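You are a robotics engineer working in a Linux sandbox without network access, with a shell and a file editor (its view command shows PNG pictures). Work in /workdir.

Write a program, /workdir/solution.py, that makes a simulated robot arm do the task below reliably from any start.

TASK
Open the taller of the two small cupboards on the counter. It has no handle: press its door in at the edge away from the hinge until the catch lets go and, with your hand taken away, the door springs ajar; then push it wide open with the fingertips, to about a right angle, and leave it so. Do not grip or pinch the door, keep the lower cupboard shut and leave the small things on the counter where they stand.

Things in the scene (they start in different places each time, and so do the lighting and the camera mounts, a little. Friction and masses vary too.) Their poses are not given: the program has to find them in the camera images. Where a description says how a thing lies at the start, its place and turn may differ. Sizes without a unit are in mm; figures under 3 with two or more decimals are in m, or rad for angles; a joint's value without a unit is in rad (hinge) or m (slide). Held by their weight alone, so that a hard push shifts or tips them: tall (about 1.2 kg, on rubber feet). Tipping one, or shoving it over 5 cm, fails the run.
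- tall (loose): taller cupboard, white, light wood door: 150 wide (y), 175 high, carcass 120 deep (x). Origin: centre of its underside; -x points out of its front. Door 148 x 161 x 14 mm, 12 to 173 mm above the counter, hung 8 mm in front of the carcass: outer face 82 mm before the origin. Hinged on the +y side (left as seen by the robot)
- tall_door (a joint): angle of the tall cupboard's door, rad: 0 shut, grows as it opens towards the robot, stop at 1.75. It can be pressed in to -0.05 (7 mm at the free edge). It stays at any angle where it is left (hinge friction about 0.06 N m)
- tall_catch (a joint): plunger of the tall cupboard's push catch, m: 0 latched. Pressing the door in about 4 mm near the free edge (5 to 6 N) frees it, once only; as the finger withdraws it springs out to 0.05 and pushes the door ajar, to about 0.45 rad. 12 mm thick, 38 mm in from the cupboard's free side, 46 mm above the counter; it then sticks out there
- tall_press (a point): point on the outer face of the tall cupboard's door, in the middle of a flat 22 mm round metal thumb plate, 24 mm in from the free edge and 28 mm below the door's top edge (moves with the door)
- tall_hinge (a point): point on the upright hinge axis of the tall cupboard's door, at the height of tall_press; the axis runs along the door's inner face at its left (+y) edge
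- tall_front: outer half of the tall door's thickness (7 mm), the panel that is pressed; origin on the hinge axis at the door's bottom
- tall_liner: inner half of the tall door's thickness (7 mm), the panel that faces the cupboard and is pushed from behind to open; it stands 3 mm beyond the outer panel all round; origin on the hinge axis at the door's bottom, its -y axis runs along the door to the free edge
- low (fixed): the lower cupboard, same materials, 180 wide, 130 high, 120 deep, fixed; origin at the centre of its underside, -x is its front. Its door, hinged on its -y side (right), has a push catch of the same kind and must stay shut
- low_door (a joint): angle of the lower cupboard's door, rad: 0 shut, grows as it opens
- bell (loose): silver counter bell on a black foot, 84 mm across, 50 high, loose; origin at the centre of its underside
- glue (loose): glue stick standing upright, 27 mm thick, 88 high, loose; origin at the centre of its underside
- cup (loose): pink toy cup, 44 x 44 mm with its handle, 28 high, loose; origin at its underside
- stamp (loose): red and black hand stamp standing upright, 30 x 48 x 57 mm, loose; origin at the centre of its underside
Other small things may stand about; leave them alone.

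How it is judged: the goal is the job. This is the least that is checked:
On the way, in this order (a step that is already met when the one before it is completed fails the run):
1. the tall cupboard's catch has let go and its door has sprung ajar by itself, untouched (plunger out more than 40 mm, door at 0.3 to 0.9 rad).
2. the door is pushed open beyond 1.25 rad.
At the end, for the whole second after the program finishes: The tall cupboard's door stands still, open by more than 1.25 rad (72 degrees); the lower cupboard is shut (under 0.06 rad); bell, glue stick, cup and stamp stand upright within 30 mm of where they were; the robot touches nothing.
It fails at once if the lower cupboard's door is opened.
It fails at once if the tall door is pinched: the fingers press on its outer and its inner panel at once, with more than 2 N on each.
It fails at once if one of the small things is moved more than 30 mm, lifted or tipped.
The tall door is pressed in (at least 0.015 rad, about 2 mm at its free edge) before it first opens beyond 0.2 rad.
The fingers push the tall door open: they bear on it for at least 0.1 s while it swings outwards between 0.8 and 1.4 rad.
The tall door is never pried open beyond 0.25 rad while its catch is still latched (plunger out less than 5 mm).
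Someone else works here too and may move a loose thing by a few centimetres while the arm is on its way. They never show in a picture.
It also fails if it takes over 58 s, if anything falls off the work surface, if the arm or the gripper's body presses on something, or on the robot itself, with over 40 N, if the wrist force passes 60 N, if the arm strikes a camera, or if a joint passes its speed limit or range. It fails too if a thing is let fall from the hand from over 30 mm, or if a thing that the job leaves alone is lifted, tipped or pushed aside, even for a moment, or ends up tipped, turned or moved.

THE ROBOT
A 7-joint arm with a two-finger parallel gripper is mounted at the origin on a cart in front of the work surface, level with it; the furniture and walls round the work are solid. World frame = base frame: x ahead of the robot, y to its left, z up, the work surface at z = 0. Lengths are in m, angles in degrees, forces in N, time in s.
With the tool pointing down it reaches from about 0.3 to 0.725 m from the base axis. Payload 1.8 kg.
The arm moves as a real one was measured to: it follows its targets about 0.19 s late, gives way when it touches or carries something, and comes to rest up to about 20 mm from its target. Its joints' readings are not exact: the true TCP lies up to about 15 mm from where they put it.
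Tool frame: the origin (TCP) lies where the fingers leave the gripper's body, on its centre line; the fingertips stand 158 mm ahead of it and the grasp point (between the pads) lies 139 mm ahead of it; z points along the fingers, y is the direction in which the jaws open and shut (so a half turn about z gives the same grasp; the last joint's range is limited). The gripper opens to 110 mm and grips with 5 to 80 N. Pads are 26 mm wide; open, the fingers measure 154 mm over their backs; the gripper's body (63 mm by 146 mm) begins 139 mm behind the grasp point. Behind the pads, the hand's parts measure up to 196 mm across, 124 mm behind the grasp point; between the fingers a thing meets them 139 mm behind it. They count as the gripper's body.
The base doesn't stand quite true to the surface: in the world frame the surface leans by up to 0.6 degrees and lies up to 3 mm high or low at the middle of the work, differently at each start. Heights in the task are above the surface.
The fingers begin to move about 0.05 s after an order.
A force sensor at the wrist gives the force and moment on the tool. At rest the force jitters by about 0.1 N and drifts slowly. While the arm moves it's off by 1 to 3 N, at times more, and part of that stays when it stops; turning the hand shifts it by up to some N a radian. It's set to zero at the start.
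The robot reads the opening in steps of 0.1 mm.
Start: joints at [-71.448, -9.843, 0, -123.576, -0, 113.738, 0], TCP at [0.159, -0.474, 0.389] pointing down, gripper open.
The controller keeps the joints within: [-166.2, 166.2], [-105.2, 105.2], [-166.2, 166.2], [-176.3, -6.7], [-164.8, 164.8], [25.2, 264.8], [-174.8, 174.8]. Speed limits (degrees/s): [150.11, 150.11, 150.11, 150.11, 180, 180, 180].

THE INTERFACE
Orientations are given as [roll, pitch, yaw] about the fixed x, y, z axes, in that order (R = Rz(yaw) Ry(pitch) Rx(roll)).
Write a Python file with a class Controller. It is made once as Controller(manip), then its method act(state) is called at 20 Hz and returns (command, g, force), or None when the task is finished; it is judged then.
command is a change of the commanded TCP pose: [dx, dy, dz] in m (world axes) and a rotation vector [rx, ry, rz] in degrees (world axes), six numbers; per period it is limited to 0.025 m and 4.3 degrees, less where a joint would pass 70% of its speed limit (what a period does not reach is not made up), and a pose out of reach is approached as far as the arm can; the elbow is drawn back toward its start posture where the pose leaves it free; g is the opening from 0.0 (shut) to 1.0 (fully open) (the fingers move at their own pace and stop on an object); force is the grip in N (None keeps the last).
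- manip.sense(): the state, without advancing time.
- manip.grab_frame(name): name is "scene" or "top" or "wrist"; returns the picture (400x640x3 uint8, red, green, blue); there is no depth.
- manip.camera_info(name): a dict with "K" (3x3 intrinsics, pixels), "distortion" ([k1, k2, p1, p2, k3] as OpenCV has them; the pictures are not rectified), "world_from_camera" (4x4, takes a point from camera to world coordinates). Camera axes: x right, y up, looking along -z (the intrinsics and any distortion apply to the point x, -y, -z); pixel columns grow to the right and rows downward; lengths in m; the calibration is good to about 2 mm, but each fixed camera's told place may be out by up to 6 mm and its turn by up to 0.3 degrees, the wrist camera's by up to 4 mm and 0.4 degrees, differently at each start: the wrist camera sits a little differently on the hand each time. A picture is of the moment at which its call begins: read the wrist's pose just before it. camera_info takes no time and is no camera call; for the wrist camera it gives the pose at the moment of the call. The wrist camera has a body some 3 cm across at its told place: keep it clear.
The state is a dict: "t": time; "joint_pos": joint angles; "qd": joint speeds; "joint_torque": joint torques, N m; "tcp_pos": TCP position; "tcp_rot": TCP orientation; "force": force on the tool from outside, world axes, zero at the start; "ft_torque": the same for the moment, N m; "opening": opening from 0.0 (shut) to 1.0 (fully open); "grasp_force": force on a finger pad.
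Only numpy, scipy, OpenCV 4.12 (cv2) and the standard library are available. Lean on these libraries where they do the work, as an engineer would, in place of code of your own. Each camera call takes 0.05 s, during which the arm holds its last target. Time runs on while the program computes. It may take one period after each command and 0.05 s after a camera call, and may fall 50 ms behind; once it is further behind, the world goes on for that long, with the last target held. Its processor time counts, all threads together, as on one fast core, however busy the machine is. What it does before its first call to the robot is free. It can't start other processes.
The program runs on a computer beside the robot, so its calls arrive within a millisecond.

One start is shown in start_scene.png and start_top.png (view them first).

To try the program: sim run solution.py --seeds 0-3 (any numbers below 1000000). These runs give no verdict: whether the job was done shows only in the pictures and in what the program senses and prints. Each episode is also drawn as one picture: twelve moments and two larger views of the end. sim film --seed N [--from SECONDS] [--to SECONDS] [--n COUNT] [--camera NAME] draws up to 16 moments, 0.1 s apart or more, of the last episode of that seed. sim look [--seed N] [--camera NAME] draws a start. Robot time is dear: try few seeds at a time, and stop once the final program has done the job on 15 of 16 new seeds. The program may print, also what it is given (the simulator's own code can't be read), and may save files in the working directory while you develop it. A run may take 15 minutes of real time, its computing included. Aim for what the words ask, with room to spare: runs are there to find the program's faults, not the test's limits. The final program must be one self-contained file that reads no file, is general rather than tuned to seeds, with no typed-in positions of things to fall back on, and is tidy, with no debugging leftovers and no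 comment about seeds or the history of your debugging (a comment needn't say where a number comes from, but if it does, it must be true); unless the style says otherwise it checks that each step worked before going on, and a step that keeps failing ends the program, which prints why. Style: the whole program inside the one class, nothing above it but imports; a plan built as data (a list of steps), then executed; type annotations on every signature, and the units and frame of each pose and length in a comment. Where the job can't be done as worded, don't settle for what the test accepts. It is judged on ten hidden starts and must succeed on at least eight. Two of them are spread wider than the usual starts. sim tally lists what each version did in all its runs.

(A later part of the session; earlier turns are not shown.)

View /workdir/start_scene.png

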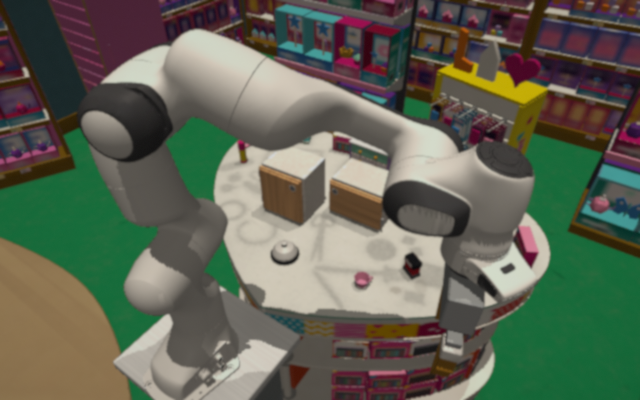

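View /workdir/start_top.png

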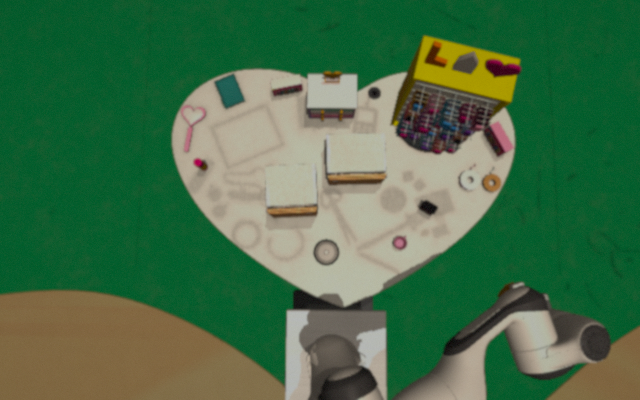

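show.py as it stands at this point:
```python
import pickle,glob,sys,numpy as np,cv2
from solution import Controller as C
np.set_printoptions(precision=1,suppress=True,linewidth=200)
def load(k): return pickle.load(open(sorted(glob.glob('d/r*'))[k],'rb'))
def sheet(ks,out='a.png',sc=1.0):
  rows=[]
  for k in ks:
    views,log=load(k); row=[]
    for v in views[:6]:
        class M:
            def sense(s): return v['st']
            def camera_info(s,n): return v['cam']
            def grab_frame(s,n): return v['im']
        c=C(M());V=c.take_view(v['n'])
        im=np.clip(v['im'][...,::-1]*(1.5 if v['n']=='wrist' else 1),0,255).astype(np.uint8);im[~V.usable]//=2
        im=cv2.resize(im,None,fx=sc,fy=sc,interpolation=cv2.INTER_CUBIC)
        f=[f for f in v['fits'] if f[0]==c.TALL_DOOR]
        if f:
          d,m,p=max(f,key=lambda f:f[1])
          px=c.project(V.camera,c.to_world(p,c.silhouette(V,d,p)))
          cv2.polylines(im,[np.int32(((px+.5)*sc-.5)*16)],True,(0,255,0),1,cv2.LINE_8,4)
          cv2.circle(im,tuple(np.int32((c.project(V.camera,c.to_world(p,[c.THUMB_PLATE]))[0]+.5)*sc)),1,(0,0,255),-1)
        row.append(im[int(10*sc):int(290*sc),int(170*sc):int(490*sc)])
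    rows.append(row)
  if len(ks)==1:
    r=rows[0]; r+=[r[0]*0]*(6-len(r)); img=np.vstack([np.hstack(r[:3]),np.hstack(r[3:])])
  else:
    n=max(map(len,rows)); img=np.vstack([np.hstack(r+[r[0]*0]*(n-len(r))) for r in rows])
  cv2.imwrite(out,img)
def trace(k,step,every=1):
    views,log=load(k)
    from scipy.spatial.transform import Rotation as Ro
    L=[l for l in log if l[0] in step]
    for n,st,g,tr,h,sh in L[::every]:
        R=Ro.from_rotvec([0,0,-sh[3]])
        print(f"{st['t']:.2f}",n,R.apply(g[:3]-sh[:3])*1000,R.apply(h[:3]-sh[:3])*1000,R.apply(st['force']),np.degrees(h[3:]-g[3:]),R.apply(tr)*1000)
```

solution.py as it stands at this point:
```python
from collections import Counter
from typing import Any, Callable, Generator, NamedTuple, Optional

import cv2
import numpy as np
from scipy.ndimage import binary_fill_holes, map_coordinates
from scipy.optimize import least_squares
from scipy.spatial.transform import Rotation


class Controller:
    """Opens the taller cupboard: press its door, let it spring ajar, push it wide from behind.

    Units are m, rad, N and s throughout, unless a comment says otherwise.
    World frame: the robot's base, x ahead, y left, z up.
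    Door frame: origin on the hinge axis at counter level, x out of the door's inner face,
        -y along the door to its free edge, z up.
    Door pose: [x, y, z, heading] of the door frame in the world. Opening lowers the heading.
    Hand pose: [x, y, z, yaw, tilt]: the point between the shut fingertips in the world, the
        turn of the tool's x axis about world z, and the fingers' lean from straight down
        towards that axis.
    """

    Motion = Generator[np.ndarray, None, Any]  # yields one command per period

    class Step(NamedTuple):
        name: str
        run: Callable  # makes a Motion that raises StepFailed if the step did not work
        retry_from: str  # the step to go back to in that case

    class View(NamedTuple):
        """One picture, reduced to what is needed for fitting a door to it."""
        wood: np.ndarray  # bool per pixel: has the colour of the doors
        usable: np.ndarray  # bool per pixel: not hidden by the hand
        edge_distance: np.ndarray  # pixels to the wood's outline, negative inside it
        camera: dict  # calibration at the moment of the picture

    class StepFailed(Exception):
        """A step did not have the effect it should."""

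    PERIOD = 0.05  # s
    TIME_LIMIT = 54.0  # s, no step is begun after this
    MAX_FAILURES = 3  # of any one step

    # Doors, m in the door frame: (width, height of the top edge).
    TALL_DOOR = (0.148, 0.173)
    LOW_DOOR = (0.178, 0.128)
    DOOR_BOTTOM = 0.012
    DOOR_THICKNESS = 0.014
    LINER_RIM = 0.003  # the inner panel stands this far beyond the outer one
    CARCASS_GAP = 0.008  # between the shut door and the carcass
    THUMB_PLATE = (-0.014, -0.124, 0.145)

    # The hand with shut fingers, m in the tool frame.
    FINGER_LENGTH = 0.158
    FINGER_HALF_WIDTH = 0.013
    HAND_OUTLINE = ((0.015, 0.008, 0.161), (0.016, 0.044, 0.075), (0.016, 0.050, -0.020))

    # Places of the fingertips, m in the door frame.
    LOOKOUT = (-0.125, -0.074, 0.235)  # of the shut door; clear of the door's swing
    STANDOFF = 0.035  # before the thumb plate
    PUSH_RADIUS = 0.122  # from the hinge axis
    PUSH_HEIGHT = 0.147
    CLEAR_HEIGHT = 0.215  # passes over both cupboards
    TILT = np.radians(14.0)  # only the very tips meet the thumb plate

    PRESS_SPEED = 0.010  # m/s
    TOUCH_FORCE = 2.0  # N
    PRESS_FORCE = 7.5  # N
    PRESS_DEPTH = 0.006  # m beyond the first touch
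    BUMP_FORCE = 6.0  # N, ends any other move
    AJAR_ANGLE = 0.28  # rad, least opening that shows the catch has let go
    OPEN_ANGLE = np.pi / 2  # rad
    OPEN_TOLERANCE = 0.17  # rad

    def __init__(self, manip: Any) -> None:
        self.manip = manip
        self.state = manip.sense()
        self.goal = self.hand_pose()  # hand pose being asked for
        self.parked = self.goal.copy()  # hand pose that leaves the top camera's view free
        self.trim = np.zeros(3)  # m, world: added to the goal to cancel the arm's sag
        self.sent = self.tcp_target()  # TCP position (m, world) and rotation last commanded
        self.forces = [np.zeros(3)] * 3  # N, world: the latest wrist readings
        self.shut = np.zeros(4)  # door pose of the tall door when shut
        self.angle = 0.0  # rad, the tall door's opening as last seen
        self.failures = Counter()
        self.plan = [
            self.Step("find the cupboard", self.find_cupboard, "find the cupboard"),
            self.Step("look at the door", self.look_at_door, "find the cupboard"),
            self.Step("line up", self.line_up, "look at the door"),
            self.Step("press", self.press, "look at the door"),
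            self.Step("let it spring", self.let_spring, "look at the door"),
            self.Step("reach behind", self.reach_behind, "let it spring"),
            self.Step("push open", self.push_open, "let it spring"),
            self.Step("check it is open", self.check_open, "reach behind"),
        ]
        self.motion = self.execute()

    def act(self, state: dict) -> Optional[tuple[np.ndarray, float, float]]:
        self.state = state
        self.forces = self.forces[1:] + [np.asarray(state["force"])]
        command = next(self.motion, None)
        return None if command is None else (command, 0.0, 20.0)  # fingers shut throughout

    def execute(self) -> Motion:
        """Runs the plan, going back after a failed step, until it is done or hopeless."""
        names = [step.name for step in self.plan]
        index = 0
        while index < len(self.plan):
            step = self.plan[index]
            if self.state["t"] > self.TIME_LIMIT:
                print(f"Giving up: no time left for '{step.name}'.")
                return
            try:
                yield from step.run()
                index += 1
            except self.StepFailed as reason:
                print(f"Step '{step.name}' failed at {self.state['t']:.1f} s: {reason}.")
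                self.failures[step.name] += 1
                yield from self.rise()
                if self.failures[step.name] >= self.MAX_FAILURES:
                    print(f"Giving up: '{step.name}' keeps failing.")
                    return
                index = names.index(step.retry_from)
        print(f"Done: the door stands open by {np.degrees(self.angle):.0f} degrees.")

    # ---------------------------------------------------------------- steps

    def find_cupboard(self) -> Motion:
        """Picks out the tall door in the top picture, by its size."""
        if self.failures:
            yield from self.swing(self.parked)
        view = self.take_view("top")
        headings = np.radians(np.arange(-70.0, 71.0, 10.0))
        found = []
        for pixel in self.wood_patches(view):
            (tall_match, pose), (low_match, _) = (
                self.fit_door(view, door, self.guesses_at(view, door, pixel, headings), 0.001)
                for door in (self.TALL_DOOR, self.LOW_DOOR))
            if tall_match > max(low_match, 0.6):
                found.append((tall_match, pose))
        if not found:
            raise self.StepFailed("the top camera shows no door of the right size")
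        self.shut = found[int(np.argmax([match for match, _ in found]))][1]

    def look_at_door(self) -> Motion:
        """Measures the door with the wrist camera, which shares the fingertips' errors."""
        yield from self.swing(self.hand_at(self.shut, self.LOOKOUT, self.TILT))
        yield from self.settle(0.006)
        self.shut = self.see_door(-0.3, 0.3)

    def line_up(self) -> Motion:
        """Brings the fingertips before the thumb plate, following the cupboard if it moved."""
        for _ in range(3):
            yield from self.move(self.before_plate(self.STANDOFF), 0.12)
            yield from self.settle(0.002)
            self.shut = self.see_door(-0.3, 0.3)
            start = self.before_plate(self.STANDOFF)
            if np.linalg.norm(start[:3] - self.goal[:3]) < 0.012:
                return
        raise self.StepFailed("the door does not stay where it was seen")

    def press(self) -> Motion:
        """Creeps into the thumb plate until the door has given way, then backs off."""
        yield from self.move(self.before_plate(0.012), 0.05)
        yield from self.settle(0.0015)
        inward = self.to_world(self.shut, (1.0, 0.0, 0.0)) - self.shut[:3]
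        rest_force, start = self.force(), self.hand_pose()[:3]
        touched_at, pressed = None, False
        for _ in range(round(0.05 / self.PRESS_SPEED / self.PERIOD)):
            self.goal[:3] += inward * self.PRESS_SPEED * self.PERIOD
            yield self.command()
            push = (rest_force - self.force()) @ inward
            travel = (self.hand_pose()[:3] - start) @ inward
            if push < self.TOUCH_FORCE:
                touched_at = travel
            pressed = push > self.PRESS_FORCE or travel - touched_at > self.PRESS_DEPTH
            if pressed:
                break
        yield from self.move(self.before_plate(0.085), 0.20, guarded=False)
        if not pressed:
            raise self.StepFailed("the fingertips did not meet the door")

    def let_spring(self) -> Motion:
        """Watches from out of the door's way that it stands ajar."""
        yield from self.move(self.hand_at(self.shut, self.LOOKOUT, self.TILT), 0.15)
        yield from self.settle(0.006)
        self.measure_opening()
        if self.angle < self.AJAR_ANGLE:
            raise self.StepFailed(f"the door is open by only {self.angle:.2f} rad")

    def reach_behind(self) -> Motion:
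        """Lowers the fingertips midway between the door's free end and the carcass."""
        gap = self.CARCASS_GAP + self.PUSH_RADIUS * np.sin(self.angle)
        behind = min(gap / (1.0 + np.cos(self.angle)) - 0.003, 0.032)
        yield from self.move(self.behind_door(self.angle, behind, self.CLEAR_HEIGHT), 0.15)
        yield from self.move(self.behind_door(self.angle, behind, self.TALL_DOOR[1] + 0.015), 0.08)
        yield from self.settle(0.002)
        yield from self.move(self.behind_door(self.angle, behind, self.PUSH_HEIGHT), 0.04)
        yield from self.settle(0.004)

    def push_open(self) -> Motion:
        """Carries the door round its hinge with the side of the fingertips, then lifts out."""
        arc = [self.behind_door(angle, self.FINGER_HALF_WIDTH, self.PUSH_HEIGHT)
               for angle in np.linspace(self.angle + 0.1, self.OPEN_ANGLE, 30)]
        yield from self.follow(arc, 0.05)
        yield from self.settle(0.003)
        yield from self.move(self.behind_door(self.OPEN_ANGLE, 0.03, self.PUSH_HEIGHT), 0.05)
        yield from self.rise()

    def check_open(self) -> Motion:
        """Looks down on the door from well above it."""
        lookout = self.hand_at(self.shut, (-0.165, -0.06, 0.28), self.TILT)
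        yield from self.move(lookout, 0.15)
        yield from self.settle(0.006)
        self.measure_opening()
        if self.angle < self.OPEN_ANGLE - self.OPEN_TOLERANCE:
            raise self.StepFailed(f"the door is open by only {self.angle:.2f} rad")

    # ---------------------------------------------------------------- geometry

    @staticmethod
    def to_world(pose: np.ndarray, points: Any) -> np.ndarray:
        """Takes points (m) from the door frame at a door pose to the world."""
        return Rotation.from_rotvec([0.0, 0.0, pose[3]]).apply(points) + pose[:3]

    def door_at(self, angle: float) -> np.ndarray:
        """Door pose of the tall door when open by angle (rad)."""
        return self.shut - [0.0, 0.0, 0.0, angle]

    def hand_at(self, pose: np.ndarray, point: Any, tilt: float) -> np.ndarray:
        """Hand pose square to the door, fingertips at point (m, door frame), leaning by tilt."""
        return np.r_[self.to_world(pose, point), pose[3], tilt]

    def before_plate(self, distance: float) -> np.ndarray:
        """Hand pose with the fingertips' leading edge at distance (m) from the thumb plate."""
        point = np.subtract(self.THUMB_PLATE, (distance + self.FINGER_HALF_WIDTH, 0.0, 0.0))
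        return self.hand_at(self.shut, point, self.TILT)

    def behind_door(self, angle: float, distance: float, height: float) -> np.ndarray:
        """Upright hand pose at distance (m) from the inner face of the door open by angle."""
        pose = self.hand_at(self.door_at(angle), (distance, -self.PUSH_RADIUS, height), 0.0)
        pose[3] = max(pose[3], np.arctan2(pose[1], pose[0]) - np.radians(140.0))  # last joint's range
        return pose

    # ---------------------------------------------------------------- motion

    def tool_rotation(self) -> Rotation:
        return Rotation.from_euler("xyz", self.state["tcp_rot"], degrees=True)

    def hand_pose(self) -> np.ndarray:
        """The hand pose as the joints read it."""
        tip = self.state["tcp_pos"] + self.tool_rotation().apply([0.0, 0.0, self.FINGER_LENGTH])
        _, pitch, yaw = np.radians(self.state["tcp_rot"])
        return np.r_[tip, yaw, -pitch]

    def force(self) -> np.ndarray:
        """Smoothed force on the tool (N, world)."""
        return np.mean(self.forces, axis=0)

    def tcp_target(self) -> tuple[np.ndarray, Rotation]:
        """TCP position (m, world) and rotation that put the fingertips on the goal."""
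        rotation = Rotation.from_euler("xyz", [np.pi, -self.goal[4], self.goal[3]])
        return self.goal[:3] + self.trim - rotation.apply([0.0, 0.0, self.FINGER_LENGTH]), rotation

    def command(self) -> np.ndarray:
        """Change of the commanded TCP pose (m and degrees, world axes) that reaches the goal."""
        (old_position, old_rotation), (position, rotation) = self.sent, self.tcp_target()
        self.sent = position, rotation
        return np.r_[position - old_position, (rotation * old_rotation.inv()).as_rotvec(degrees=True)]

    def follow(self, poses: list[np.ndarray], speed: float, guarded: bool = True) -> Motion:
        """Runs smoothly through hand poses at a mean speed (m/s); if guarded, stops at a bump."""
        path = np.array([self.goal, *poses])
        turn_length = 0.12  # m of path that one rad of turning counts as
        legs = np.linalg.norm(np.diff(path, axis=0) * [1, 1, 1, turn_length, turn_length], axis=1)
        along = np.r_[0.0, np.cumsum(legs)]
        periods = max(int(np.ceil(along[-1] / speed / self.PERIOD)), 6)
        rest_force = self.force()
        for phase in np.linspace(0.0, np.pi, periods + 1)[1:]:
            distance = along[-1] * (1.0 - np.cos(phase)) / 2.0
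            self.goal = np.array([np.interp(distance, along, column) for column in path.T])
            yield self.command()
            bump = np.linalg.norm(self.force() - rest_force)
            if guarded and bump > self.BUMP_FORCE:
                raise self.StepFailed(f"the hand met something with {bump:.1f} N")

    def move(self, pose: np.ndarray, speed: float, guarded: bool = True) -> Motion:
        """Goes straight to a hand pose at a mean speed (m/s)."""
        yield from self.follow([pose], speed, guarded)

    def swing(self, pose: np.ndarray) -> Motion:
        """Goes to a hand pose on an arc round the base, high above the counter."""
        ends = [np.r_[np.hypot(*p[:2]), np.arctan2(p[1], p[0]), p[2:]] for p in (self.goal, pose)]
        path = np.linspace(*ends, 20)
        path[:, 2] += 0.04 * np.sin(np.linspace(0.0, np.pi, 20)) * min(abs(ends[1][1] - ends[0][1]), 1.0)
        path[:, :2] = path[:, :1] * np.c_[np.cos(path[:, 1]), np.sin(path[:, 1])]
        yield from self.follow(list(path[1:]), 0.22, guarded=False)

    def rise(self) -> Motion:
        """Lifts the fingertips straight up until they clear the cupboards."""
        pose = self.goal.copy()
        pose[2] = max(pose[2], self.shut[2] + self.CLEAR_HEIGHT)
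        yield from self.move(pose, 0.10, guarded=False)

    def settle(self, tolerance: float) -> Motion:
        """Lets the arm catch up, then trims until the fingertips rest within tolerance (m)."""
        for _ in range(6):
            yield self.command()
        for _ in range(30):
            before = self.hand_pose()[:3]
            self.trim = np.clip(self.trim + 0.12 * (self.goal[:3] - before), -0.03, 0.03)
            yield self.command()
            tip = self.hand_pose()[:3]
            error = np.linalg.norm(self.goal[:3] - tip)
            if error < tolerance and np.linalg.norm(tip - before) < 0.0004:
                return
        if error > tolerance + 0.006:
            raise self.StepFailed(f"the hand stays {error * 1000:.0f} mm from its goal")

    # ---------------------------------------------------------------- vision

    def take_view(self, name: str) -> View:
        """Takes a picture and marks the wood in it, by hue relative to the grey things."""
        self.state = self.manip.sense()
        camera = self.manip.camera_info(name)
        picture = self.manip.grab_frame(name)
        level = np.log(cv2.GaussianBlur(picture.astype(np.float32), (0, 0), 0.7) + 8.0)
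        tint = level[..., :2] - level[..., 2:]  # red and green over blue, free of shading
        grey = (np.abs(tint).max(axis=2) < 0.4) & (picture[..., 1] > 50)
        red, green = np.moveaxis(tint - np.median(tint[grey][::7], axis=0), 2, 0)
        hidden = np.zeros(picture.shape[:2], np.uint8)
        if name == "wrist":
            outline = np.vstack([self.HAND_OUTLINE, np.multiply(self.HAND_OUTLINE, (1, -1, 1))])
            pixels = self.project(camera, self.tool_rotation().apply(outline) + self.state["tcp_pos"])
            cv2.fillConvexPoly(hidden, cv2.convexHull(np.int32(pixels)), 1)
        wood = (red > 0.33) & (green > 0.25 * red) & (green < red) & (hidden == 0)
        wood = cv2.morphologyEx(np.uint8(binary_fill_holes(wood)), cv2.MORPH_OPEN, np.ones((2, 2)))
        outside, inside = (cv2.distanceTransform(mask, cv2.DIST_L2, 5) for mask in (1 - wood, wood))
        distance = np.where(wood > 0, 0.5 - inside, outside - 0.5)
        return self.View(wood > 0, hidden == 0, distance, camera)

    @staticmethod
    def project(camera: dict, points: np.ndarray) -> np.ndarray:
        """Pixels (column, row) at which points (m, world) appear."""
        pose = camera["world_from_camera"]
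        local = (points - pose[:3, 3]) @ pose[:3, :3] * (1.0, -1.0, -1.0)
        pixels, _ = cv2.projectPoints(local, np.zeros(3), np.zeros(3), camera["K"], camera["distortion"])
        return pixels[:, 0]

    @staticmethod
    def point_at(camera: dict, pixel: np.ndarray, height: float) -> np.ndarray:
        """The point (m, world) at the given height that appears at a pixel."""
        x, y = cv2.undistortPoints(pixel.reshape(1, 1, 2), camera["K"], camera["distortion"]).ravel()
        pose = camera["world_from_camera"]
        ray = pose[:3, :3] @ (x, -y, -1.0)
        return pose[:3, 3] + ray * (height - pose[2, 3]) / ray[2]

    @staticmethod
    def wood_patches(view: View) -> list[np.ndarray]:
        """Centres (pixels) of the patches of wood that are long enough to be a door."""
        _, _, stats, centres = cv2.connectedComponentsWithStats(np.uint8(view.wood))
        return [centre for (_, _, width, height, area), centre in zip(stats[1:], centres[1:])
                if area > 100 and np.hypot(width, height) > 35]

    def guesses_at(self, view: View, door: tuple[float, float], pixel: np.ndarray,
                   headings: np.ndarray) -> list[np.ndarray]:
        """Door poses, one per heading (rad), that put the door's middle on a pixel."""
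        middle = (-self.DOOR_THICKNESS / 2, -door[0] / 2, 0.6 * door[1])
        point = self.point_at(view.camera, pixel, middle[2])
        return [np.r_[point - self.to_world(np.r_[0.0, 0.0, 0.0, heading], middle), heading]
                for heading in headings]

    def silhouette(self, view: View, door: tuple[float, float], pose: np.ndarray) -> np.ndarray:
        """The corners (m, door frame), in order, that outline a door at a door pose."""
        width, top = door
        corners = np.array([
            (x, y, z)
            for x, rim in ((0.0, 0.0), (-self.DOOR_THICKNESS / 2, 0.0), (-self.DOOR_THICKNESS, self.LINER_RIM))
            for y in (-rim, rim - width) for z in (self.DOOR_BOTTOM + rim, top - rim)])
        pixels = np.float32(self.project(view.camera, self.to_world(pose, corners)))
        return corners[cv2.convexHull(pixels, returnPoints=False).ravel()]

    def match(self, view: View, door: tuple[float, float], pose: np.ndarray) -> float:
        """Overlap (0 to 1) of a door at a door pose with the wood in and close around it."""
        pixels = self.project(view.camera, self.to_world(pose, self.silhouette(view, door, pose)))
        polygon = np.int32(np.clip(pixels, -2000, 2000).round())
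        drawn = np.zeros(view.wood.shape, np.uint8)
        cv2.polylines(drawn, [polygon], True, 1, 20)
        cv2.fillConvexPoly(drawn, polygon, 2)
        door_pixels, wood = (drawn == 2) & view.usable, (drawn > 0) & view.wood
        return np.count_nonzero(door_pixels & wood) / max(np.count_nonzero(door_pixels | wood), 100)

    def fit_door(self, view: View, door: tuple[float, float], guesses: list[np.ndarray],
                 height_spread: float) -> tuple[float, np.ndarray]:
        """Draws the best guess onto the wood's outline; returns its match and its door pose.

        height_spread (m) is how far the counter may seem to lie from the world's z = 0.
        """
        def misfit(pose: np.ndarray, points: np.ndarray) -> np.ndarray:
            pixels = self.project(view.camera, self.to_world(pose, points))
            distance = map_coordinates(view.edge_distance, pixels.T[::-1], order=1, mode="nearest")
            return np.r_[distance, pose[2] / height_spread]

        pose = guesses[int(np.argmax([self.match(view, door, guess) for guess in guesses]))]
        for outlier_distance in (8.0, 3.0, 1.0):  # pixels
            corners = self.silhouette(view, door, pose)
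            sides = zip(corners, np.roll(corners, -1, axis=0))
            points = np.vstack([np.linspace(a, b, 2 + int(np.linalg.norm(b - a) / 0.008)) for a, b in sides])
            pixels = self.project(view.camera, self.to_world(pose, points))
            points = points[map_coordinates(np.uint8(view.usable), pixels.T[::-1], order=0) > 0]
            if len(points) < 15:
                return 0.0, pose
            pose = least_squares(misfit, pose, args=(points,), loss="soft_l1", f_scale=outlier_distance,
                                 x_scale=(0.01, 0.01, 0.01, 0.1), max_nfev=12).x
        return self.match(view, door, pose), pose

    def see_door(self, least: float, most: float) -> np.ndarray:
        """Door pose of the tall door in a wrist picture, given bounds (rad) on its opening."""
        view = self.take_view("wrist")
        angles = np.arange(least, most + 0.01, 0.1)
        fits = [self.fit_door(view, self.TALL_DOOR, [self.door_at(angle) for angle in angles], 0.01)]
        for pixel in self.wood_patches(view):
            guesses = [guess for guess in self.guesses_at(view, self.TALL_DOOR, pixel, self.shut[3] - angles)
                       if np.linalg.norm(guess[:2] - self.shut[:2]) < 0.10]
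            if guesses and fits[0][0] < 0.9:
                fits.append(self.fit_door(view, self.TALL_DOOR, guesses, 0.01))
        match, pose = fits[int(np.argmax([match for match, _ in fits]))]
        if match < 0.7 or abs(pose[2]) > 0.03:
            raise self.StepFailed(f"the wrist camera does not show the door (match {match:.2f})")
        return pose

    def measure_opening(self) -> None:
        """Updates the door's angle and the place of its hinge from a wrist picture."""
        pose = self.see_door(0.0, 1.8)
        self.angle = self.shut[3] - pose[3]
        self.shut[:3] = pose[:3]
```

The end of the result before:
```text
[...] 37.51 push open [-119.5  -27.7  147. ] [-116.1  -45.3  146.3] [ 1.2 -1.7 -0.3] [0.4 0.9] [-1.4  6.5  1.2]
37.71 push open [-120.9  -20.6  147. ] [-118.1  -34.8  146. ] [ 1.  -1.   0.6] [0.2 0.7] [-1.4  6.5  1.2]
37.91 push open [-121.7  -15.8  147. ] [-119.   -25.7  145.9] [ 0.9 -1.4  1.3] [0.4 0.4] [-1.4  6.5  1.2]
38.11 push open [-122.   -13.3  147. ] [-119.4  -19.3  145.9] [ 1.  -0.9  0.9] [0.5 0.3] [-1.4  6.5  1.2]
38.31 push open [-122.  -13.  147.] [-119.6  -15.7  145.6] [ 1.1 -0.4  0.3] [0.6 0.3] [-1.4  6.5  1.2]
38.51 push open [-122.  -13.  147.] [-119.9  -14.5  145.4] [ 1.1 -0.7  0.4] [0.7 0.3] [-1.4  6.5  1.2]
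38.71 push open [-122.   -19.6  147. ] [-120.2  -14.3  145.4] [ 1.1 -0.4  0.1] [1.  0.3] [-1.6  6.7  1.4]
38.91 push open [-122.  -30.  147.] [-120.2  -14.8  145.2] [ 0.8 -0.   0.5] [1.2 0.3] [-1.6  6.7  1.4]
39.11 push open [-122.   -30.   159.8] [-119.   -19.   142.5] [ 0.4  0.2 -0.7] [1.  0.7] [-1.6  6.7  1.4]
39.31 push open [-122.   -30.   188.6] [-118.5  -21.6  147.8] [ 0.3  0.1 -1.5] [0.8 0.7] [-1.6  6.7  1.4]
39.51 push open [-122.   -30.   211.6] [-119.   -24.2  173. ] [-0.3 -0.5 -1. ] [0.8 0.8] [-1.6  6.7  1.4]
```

```bash
cd /workdir; sim film --seed 0 --from 25.3 --to 28.3 --n 16 --camera wrist; python3 - <<'E'
s=open('solution.py').read()
a=s.index("    def silhouette("); b=s.index("    def see_door(")
s=s[:a]+'''    def door_pixels(self, view: View, fit: np.ndarray, points: np.ndarray) -> np.ndarray:
        """Pixels of points (m, door frame) for a fit: a door pose and two small leans (rad).

        The leans take up the camera's tilt error; they leave the working height in place.
        """
        leaning = points + np.outer(points[:, 2] - self.THUMB_PLATE[2], np.r_[fit[4:], 0.0])
        return self.project(view.camera, self.to_world(fit, leaning))

    def silhouette(self, view: View, door: tuple[float, float], fit: np.ndarray) -> np.ndarray:
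        """The corners (m, door frame), in order, that outline a door in the picture."""
        width, top = door
        layers = ((0.0, 0.0), (-self.DOOR_THICKNESS / 2, 0.0), (-self.DOOR_THICKNESS, self.LINER_RIM))
        corners = np.array([(x, y, z) for x, rim in layers
                            for y in (-rim, rim - width) for z in (self.DOOR_BOTTOM + rim, top - rim)])
        pixels = np.float32(self.door_pixels(view, fit, corners))
        return corners[cv2.convexHull(pixels, returnPoints=False).ravel()]

    def match(self, view: View, door: tuple[float, float], fit: np.ndarray) -> float:
        """Overlap (0 to 1) of a fitted door with the wood in and close around it."""
        pixels = self.door_pixels(view, fit, self.silhouette(view, door, fit))
        polygon = np.int32(np.clip(pixels, -2000, 2000).round())
        drawn = np.zeros(view.wood.shape, np.uint8)
        cv2.polylines(drawn, [polygon], True, 1, 20)
        cv2.fillConvexPoly(drawn, polygon, 2)
        expected, seen = (drawn == 2) & view.usable, (drawn > 0) & view.wood
        return np.count_nonzero(expected & seen) / max(np.count_nonzero(expected | seen), 100)

    def fit_door(self, view: View, door: tuple[float, float], guesses: list[np.ndarray],
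                 slack: float) -> tuple[float, np.ndarray]:
        """Draws the best of some door poses onto the wood's outline; returns match and door pose.

        slack is how far the door may seem to be off the counter's level (m) and off upright (rad).
        """
        def misfit(fit: np.ndarray, points: np.ndarray) -> np.ndarray:
            pixels = self.door_pixels(view, fit, points)
            distance = map_coordinates(view.edge_distance, pixels.T[::-1], order=1, mode="nearest")
            return np.r_[distance, fit[[2, 4, 5]] / slack]

        fits = [np.r_[guess, 0.0, 0.0] for guess in guesses]
        fit = fits[int(np.argmax([self.match(view, door, fit) for fit in fits]))]
        for outlier_distance in (8.0, 3.0, 1.0):  # pixels
            corners = self.silhouette(view, door, fit)
            points = np.linspace(corners, np.roll(corners, -1, axis=0), 8, endpoint=False).reshape(-1, 3)
            pixels = self.door_pixels(view, fit, points)
            points = points[map_coordinates(np.uint8(view.usable), pixels.T[::-1], order=0) > 0]
            if len(points) < 15:
                return 0.0, fit[:4]
            fit = least_squares(misfit, fit, args=(points,), loss="soft_l1", f_scale=outlier_distance,
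                                x_scale=(0.01, 0.01, 0.01, 0.1, 0.1, 0.1), max_nfev=10).x
        return self.match(view, door, fit), fit[:4]

'''+s[b:]
s=s.replace("headings), 0.001)","headings), 0.0005)")
open('solution.py','w').write(s)
s=open('show.py').read()
s=s.replace("c.silhouette(V,d,p)","c.silhouette(V,d,np.r_[p,0,0])")
s+='''
def redo(k):
    views,log=load(k)
    for v in views:
        class M:
            def sense(s): return v['st']
            def camera_info(s,n): return v['cam']
            def grab_frame(s,n): return v['im']
        class D(C):
            def fit_door(s,*a):
                r=super().fit_door(*a); fits.append(round(r[0],2)); return r
        fits=[];c=D(M());c.shut=v['shut'].copy()
        try:
            if v['n']=='top': list(c.find_cupboard());p=c.shut
            else: p=c.see_door(*((-.3,.3) if v['step'] in('look at the door','line up') else (0,1.8)))
            print(v['step'],p*1000,np.array(fits)*100)
        except C.StepFailed as e: print(v['step'],e,fits)
'''
open('show.py','w').write(s)
E
python3 -c "
from show import *
redo(-1)"
```

```text
picture: /workdir/pics/part_0_0.png
find the cupboard [ 565.5  332.8   -0.1 -521. ] [57. 42. 68. 72. 75. 65. 30. 31. 17. 16.]
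look at the door [ 566.6  328.2    8.4 -497.7] [95.]
line up [ 563.3  330.8    7.9 -492.5] [91.]
look at the door [ 567.1  328.5    7.7 -506. ] [94.]
line up [ 563.2  330.8    8.5 -492.2] [89. 86.]
look at the door [ 566.7  328.7    9.  -499.4] [94.]
line up [ 563.3  331.     7.8 -493.4] [90.]
line up [ 563.6  331.6    9.1 -495.8] [91.]
line up [ 574.7  343.9  -20.2 -495.1] [88. 89.]
let it spring [ 566.6  328.6    7.2 -926.8] [95.]
check it is open [  567.2   330.      7.4 -2088.7] [96.]
```

View /workdir/pics/part_0_0.png

```bash
cd /workdir; cat > m.py <<'E'
from show import *
def masks(k,idx,out='a.png'):
  views,log=load(k); rows=[]
  for i in idx:
    v=views[i]
    class M:
        def sense(s): return v['st']
        def camera_info(s,n): return v['cam']
        def grab_frame(s,n): return v['im']
    c=C(M());V=c.take_view(v['n']); ys,xs=(slice(130,220),slice(190,440)) if v['n']=='top' else (slice(80,215),slice(50,425))
    sc=6 if v['n']=='top' else 4
    im=cv2.resize(v['im'][ys,xs,::-1],None,fx=sc,fy=sc,interpolation=cv2.INTER_NEAREST)
    m=cv2.resize(np.uint8(V.wood[ys,xs]),None,fx=sc,fy=sc,interpolation=cv2.INTER_NEAREST)
    cv2.drawContours(im,cv2.findContours(m,cv2.RETR_LIST,cv2.CHAIN_APPROX_NONE)[0],-1,(255,0,0),1); rows.append(im)
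  cv2.imwrite(out,np.vstack(rows))
if __name__=='__main__': masks(-1,[0,1,8])
E
python3 m.py
```

View /workdir/a.png

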